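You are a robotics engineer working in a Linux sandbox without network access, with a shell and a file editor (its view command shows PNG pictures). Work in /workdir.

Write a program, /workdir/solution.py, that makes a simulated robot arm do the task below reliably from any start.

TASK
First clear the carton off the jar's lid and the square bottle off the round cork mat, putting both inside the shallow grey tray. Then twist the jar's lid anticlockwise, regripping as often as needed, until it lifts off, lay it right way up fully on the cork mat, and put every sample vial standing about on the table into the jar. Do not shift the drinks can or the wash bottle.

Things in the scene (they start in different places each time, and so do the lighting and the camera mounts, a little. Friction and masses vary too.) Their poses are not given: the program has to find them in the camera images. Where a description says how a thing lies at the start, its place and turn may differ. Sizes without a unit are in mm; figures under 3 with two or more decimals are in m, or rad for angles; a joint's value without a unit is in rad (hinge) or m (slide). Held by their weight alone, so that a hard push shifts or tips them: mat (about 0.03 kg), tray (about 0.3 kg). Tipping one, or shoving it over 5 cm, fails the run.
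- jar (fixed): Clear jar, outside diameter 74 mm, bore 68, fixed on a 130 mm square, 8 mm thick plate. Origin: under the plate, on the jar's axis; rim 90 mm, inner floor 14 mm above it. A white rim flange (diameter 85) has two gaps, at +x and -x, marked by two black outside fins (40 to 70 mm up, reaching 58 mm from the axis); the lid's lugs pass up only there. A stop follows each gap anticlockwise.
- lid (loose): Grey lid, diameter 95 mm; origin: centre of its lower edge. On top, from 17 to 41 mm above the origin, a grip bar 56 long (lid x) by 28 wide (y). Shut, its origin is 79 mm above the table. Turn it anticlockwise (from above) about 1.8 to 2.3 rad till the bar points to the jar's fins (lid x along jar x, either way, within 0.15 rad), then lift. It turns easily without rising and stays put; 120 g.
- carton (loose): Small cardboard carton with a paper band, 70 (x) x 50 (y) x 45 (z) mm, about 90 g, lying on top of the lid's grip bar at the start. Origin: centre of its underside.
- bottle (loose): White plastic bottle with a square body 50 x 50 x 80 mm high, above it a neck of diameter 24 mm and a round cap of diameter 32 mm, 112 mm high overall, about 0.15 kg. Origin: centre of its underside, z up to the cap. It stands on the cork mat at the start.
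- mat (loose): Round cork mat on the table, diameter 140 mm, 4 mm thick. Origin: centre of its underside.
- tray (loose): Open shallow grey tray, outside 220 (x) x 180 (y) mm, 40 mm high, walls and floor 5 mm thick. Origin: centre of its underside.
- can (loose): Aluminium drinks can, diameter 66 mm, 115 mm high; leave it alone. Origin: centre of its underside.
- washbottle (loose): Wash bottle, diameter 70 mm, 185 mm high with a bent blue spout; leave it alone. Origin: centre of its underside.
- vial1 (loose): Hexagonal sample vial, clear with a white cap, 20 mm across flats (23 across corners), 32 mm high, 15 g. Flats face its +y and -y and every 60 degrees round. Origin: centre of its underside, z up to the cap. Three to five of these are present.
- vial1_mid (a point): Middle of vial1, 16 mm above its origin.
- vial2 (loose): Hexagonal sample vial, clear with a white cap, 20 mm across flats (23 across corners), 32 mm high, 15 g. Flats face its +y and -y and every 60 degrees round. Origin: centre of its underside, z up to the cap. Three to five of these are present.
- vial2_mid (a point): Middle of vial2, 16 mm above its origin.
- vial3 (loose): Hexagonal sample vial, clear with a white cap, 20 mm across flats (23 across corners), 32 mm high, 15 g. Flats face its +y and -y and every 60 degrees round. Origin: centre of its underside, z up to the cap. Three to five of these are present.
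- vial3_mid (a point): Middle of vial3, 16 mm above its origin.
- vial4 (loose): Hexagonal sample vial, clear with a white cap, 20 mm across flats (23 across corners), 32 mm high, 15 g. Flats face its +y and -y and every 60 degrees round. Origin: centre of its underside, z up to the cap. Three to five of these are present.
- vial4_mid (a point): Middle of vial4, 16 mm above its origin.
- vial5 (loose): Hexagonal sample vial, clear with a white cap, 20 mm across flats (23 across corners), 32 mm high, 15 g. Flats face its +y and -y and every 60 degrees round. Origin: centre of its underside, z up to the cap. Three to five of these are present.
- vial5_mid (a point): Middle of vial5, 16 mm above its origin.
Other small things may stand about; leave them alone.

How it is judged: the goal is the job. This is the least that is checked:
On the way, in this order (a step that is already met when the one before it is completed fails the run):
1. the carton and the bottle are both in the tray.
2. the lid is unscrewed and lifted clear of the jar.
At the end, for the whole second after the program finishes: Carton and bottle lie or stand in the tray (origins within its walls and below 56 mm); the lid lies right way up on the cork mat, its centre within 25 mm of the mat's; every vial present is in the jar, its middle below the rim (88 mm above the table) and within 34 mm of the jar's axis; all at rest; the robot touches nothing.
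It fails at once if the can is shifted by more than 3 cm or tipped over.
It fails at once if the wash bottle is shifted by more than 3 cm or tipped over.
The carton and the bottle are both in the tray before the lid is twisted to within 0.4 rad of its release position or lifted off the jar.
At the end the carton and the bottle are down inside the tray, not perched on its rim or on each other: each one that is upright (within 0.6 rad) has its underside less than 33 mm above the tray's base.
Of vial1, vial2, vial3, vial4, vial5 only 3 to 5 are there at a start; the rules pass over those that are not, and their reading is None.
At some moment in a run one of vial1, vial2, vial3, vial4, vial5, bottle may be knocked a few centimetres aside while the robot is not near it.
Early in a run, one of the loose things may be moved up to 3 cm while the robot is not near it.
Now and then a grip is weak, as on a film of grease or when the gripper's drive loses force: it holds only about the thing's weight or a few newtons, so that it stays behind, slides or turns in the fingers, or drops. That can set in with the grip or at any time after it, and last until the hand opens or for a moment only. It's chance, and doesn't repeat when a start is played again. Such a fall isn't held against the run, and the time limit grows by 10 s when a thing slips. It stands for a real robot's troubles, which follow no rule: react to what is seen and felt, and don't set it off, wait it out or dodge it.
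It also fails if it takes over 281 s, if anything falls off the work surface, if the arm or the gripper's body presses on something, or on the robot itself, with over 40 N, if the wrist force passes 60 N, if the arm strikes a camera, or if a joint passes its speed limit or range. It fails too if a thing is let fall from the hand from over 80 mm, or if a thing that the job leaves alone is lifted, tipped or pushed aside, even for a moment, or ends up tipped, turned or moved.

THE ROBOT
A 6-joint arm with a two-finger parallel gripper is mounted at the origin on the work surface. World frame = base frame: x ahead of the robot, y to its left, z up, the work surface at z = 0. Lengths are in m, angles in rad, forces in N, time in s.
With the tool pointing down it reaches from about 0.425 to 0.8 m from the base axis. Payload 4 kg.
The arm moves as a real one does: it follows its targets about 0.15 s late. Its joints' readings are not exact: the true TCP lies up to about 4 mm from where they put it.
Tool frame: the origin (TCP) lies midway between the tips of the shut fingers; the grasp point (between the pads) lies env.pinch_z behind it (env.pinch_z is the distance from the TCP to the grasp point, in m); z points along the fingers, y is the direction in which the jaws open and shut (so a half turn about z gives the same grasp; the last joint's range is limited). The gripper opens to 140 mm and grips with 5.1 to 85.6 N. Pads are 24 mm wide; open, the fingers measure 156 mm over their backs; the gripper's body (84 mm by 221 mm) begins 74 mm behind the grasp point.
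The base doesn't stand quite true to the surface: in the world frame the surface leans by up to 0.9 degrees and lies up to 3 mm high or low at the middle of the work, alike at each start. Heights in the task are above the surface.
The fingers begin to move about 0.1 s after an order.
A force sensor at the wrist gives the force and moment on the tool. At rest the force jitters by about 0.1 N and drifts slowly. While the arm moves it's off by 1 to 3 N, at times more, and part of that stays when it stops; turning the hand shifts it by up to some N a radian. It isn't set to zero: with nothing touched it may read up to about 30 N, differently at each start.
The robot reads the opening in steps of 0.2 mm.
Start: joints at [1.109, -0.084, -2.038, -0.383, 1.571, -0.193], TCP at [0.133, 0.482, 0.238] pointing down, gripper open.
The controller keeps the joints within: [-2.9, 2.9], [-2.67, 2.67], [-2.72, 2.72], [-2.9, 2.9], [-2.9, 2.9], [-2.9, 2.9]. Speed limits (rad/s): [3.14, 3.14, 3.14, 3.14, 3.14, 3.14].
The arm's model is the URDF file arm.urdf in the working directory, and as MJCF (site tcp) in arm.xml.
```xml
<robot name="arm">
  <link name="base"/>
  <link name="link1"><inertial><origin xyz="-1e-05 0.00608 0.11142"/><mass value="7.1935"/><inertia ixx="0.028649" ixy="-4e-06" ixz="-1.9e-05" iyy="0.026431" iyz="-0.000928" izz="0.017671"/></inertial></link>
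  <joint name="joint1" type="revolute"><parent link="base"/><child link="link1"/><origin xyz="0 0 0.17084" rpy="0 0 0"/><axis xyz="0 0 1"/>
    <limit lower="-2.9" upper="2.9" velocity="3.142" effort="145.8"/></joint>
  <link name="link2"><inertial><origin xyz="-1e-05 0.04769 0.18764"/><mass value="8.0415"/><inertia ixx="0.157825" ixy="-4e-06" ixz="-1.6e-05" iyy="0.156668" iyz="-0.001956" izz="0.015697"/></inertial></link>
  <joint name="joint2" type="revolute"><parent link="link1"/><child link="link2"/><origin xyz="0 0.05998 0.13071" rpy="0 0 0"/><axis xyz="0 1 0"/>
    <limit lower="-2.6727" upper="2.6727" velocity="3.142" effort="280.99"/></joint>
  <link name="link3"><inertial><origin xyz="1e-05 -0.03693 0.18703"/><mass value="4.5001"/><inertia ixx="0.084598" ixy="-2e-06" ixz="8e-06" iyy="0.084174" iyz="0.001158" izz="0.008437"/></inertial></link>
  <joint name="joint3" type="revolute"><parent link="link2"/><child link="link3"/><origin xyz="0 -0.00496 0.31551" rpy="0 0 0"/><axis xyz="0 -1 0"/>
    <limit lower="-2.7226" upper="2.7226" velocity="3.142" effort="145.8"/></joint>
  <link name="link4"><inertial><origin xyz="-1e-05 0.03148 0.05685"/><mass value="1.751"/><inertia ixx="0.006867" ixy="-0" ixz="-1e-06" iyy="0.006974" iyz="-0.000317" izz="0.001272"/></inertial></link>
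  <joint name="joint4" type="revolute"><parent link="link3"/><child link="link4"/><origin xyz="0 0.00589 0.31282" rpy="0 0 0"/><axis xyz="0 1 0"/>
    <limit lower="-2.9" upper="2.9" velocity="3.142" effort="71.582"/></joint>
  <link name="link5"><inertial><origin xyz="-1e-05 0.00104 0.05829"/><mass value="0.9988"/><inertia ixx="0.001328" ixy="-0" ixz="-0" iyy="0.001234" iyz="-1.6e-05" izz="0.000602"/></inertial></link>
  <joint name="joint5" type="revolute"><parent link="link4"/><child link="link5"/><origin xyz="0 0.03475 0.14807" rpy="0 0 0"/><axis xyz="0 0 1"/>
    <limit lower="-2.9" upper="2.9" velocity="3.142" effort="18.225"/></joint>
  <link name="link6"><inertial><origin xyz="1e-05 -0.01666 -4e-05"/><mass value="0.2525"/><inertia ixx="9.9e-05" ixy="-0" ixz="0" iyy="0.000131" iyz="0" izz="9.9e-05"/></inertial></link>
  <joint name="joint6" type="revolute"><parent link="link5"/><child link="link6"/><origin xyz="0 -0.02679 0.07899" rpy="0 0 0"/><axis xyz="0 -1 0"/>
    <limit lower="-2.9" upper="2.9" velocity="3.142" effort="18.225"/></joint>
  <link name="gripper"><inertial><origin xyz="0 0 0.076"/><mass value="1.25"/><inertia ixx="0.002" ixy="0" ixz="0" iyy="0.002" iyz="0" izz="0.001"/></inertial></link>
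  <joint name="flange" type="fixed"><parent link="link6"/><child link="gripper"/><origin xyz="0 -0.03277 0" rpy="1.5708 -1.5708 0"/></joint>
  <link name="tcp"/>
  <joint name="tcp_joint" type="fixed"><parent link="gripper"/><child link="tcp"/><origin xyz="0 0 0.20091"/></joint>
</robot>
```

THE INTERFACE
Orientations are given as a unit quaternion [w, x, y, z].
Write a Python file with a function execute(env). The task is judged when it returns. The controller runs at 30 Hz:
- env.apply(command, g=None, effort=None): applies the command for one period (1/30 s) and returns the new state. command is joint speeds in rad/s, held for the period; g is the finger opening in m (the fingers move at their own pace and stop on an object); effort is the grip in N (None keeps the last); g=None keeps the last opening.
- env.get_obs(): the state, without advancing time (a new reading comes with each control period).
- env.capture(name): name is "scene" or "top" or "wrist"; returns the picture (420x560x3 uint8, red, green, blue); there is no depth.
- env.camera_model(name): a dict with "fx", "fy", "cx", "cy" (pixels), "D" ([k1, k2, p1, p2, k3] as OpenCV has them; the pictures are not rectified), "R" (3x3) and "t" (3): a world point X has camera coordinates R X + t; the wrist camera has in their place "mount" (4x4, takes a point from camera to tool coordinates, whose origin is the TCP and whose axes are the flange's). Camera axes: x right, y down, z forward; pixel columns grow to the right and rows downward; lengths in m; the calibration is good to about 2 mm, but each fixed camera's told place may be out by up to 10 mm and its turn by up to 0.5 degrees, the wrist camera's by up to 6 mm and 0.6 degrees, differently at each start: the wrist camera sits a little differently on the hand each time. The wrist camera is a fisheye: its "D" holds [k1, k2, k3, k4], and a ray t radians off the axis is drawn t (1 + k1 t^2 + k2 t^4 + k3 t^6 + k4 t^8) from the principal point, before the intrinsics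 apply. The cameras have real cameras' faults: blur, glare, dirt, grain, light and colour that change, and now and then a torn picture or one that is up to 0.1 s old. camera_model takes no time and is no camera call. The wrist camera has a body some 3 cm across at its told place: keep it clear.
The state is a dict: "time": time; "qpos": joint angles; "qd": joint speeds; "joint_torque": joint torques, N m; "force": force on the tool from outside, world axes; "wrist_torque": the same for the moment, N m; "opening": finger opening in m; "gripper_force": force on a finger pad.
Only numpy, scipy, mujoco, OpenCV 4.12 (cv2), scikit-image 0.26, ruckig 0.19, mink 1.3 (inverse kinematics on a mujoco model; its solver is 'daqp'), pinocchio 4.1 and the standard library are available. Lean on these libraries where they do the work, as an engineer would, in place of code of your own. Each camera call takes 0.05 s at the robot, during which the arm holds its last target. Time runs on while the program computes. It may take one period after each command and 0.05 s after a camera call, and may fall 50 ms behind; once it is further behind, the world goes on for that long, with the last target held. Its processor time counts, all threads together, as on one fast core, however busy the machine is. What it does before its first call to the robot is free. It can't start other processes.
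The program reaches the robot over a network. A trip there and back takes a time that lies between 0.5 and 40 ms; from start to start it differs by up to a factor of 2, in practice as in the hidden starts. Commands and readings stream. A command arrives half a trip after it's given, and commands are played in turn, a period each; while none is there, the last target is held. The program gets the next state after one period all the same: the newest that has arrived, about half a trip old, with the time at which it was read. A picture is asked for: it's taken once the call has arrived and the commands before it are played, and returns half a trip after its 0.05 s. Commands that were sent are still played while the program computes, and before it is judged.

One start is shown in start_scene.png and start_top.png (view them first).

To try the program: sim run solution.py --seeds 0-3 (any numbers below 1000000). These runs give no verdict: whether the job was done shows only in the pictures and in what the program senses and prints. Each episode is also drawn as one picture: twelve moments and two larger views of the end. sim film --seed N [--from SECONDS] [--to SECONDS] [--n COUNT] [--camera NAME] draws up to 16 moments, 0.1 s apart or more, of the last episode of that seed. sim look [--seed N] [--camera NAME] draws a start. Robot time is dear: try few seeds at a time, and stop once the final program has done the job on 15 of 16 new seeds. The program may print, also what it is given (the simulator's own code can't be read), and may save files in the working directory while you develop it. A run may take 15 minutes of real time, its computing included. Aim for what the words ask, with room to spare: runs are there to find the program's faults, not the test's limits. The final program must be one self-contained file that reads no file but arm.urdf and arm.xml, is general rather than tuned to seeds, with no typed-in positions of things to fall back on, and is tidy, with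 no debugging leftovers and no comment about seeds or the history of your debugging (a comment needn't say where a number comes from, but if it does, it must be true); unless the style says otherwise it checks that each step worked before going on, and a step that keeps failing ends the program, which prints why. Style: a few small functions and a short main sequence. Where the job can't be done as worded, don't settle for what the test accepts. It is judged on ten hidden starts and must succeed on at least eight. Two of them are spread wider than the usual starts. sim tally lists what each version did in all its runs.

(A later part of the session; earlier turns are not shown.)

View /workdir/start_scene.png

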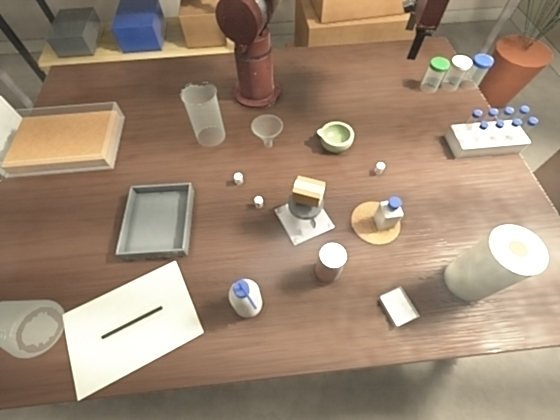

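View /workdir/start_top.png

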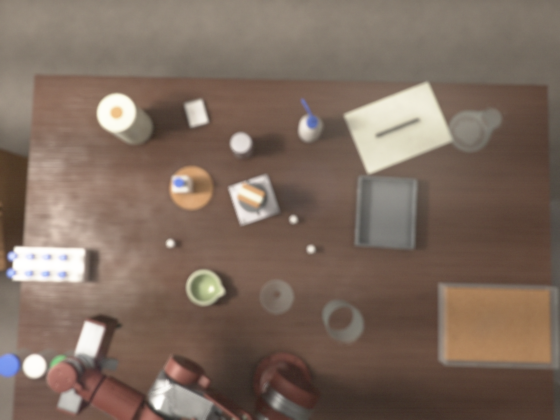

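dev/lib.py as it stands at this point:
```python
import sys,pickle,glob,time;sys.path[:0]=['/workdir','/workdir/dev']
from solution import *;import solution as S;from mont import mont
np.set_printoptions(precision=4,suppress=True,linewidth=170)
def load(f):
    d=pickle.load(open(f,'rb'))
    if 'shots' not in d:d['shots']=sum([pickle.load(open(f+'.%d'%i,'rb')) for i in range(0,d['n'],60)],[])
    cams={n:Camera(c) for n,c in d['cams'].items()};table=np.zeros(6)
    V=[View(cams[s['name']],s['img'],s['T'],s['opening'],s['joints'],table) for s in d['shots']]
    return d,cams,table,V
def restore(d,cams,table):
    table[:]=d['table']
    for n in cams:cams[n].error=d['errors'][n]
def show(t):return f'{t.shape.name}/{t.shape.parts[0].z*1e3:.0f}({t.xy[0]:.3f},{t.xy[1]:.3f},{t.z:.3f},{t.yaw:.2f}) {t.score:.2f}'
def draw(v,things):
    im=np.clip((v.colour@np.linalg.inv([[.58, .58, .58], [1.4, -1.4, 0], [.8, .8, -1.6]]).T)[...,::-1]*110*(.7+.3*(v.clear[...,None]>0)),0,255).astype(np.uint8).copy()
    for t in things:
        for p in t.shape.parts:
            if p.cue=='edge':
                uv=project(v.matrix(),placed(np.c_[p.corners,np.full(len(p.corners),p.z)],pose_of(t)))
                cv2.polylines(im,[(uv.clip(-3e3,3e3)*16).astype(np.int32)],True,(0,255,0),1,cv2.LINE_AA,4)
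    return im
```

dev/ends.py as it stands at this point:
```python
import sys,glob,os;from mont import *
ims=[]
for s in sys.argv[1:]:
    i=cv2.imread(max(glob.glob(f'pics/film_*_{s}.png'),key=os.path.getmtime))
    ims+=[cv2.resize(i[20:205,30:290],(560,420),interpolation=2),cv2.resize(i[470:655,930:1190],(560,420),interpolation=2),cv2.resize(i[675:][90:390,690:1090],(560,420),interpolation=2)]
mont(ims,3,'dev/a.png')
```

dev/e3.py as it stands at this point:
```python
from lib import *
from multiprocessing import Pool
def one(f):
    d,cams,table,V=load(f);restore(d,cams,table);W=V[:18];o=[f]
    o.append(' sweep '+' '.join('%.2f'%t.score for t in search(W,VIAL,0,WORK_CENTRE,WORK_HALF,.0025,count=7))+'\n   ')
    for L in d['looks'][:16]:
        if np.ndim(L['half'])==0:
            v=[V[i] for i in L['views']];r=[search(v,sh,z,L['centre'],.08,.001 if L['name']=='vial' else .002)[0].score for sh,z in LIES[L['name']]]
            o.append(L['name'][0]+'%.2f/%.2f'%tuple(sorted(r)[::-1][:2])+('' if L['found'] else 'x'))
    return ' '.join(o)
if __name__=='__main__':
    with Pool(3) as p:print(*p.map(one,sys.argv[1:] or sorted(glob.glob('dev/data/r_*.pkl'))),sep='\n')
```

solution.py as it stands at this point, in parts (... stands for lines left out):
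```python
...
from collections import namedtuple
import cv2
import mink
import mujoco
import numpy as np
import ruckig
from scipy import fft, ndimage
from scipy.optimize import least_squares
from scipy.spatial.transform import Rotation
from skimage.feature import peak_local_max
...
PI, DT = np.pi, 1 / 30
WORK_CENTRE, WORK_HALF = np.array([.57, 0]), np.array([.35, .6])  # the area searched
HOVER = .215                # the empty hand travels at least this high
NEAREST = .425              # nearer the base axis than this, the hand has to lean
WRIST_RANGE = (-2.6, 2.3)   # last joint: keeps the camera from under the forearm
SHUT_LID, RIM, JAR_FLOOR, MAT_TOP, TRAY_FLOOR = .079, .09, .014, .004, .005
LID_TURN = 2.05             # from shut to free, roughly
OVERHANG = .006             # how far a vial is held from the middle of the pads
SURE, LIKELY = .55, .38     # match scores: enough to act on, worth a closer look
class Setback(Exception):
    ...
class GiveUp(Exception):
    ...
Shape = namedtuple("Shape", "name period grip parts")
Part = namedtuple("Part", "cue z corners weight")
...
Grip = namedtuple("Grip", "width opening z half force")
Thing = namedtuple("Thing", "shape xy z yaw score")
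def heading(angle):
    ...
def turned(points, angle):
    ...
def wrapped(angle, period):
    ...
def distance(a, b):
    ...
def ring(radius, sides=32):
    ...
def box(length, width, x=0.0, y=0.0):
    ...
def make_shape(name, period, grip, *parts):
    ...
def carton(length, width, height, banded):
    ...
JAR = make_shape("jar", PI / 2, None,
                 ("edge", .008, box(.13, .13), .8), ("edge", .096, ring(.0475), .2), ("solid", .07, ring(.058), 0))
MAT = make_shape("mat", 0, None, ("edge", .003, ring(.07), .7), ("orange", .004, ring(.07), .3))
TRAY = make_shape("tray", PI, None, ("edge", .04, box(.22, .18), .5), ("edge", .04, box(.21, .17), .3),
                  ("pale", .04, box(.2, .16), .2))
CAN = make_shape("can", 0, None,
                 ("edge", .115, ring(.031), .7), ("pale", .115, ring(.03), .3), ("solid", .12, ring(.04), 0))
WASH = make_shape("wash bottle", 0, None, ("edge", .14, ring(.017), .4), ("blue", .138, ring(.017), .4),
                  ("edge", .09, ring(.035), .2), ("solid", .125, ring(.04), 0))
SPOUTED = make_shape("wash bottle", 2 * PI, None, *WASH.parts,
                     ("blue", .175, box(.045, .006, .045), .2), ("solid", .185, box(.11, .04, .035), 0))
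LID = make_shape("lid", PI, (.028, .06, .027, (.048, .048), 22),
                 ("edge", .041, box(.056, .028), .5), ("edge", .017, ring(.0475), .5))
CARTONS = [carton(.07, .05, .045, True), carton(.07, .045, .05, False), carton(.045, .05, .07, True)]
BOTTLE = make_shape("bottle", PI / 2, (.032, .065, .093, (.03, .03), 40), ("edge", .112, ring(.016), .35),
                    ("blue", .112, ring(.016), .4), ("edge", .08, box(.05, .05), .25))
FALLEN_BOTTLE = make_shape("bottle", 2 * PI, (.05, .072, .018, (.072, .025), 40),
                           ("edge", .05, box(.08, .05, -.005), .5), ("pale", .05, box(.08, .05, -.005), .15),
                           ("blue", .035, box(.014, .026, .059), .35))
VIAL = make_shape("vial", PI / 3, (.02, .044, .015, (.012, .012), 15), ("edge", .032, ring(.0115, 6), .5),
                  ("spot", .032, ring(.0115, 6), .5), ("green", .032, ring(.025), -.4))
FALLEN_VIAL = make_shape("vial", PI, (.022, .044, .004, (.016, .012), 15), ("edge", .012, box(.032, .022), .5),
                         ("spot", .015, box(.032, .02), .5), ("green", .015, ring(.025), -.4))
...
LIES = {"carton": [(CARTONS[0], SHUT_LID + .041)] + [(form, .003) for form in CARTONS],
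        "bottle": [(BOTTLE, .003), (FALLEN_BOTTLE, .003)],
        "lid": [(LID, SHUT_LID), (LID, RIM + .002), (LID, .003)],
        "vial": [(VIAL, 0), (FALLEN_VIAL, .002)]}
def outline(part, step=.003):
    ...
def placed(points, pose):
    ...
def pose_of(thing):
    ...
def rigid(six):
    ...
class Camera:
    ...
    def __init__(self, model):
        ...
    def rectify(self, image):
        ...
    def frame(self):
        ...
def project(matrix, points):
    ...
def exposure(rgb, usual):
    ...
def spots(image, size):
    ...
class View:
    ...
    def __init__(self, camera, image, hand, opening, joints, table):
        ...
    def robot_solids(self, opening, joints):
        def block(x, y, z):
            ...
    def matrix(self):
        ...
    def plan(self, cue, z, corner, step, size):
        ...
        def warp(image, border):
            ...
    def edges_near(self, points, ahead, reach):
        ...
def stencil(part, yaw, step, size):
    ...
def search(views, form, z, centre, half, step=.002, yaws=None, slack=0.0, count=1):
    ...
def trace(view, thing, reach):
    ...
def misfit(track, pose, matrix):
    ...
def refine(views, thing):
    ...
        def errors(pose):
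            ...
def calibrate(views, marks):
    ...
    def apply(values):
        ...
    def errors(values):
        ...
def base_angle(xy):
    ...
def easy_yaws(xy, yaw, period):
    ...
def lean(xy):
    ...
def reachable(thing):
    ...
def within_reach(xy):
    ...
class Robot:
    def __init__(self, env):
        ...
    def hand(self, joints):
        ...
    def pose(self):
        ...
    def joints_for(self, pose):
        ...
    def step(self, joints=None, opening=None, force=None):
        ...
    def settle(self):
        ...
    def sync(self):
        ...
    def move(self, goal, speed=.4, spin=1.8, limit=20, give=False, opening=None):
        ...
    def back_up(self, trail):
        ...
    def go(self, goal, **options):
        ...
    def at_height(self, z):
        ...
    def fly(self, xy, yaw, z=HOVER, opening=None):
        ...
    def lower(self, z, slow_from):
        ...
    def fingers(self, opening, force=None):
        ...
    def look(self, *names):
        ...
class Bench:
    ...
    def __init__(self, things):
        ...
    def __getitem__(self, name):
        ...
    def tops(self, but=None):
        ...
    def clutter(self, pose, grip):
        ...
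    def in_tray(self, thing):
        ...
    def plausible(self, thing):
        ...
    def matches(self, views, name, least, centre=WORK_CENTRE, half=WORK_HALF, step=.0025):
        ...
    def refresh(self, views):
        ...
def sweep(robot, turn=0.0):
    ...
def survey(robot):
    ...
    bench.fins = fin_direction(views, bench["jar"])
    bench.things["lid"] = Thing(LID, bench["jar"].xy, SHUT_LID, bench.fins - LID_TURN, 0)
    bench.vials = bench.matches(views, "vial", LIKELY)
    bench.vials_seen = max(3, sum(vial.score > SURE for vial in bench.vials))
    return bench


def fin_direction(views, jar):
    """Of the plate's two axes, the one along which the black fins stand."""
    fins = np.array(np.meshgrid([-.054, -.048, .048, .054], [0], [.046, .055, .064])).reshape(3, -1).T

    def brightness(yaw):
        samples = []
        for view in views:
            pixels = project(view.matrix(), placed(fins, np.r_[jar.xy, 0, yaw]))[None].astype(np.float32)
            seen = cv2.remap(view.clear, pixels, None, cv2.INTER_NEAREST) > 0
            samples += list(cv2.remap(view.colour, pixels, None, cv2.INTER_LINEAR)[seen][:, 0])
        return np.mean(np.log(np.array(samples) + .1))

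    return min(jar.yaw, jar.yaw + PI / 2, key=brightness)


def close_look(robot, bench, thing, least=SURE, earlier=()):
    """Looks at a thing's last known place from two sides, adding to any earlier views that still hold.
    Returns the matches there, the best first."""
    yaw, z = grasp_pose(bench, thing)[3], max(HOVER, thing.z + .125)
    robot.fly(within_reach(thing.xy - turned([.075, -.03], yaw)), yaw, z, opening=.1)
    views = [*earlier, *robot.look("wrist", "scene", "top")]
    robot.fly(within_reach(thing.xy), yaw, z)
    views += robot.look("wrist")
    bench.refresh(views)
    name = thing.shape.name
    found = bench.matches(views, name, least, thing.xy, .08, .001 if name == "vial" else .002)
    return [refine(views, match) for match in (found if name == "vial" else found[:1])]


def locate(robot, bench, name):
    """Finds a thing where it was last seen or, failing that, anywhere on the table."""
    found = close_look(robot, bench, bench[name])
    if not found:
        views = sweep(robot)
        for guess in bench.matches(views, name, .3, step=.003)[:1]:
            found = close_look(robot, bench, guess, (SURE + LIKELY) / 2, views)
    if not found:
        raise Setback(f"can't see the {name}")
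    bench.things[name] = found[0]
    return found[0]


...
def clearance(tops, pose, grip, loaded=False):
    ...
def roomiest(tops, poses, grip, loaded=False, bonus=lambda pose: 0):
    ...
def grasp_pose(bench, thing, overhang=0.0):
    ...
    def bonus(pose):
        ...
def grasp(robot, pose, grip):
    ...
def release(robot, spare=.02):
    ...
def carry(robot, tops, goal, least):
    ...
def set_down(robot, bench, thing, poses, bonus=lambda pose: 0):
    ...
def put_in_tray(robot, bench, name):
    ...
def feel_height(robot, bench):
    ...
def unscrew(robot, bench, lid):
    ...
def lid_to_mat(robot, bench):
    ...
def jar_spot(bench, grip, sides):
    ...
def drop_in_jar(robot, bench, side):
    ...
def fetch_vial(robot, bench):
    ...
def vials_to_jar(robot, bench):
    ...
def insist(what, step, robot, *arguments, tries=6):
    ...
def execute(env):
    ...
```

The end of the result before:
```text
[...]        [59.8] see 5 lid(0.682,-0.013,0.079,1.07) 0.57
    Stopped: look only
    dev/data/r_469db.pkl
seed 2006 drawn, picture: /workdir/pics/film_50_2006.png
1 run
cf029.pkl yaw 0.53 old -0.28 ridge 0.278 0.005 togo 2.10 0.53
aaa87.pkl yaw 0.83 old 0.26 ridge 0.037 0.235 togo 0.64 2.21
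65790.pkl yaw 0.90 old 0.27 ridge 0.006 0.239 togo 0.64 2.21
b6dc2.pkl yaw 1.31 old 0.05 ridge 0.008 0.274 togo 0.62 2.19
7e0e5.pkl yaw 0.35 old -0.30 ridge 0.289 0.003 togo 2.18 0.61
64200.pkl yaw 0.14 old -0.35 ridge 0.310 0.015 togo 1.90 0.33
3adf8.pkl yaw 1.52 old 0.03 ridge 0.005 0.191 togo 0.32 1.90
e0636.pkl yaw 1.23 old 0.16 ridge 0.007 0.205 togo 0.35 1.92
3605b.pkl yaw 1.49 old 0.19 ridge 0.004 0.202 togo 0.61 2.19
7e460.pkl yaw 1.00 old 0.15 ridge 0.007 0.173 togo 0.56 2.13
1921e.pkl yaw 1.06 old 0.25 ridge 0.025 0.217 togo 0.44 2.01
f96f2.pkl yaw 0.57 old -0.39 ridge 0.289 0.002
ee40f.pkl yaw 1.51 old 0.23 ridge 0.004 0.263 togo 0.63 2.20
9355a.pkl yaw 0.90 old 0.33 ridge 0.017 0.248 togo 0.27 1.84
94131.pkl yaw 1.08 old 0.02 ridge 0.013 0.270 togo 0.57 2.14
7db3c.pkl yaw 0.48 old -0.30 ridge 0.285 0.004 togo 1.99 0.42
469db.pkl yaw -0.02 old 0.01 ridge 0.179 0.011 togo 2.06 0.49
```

```bash
cd /workdir; export OMP_NUM_THREADS=1 OPENBLAS_NUM_THREADS=1; python - <<'E'
s=open('solution.py').read()
def R(a,b):
    global s
    assert s.count(a)==1,(s.count(a),a);s=s.replace(a,b)
a=s.index("def fin_direction(");b=s.index("def close_look(")
s=s[:a]+'''def fin_direction(views, jar):
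    """Of the plate's two axes, the one on which the fins show: darker than what lies to either side of them."""
    fins = np.array(np.meshgrid([-.055, -.051, .051, .055], [0], [.048, .058, .066])).reshape(3, -1).T

    def contrast(yaw):
        rows = [placed(fins + [0, aside, 0], np.r_[jar.xy, 0, yaw]) for aside in (-.014, 0, .014)]
        samples = []
        for view in views:
            pixels = np.array([project(view.matrix(), row) for row in rows], np.float32)
            seen = cv2.remap(view.clear, pixels, None, cv2.INTER_NEAREST).all(0)
            left, fin, right = np.log(cv2.remap(view.colour, pixels, None, cv2.INTER_LINEAR)[:, seen, 0] + .1)
            samples += list((np.minimum(left, right) - fin).clip(0))
        return np.mean(samples)

    return max(jar.yaw, jar.yaw + PI / 2, key=contrast)


'''+s[b:]
R('''    found = close_look(robot, bench, bench[name])
''','''    untouched_lid = name == "lid" and not bench[name].score
    found = close_look(robot, bench, bench[name], LIKELY if untouched_lid else SURE)
''')
R('''step=.003)[:1]:
            found = close_look(''','''step=.003)[:2]:
            found = found or close_look(''')
open('solution.py','w').write(s)
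import sys,os;sys.path.insert(0,'dev');from lib import *
for f in sorted(glob.glob('dev/data/r_*.pkl'),key=os.path.getmtime):
    d,cams,table,V=load(f);restore(d,cams,table);xy,z,yaw=d['looks'][1]['things']['jar'];print(f[-9:-4],int(fin_direction(V[:18],Thing(JAR,xy,0,yaw,1))>yaw+1),end='; ')
E
unset OMP_NUM_THREADS OPENBLAS_NUM_THREADS; echo; md5sum solution.py; for b in 2006,3001,3002,3003 3004-3007; do sim run solution.py --seeds $b | grep -v "done:\|printed\|drawn"; done; python dev/ends.py 2006 3001 3002 3003; cp dev/a.png dev/b.png; python dev/ends.py 3004 3005 3006 3007
```

View /workdir/dev/b.png

View /workdir/dev/a.png

```text
cf029 0; aaa87 1; 65790 1; b6dc2 1; 7e0e5 0; 64200 0; 3adf8 1; e0636 1; 3605b 1; 7e460 1; 1921e 1; f96f2 0; ee40f 1; 9355a 1; 94131 1; 7db3c 0; 469db 0; 
d6e92aeb727c0ea2d0c6d43b83c311ee  solution.py
seed 2006: ran (162.28 s, 10.17 s of it while the program computed)
  peaks (forces smoothed over 0.04 s; joint_speed as a share of its limit): {'wrist_N': 18.07, 'joint_speed': 0.76}
    103.5 s  clear the table of vials: it slipped from the fingers
    Finished, with 4 vials in the jar
seed 3001: ran (132.03 s, 8.57 s of it while the program computed)
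  peaks (forces smoothed over 0.04 s; joint_speed as a share of its limit): {'wrist_N': 11.31, 'joint_speed': 0.78}
    Finished, with 3 vials in the jar
seed 3002: ran (151.66 s, 9.49 s of it while the program computed)
  peaks (forces smoothed over 0.04 s; joint_speed as a share of its limit): {'wrist_N': 12.8, 'joint_speed': 0.79}
    Finished, with 4 vials in the jar
seed 3003: ran (148.99 s, 9.27 s of it while the program computed)
  peaks (forces smoothed over 0.04 s; joint_speed as a share of its limit): {'wrist_N': 14.21, 'joint_speed': 0.8}
    105.4 s  clear the table of vials: it slipped from the fingers
    Finished, with 3 vials in the jar
4 run
seed 3004: ran (136.3 s, 8.93 s of it while the program computed)
  peaks (forces smoothed over 0.04 s; joint_speed as a share of its limit): {'wrist_N': 14.21, 'joint_speed': 0.82}
    Finished, with 3 vials in the jar
seed 3005: ran (138.54 s, 8.98 s of it while the program computed)
  peaks (forces smoothed over 0.04 s; joint_speed as a share of its limit): {'wrist_N': 13.11, 'joint_speed': 0.72}
    Finished, with 3 vials in the jar
seed 3006: ran (140.77 s, 9.73 s of it while the program computed)
  peaks (forces smoothed over 0.04 s; joint_speed as a share of its limit): {'wrist_N': 16.16, 'joint_speed': 0.76}
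    Finished, with 3 vials in the jar
seed 3007: ran (148.05 s, 10.18 s of it while the program computed)
  peaks (forces smoothed over 0.04 s; joint_speed as a share of its limit): {'wrist_N': 12.31, 'joint_speed': 0.76}
    Finished, with 3 vials in the jar
4 run
```

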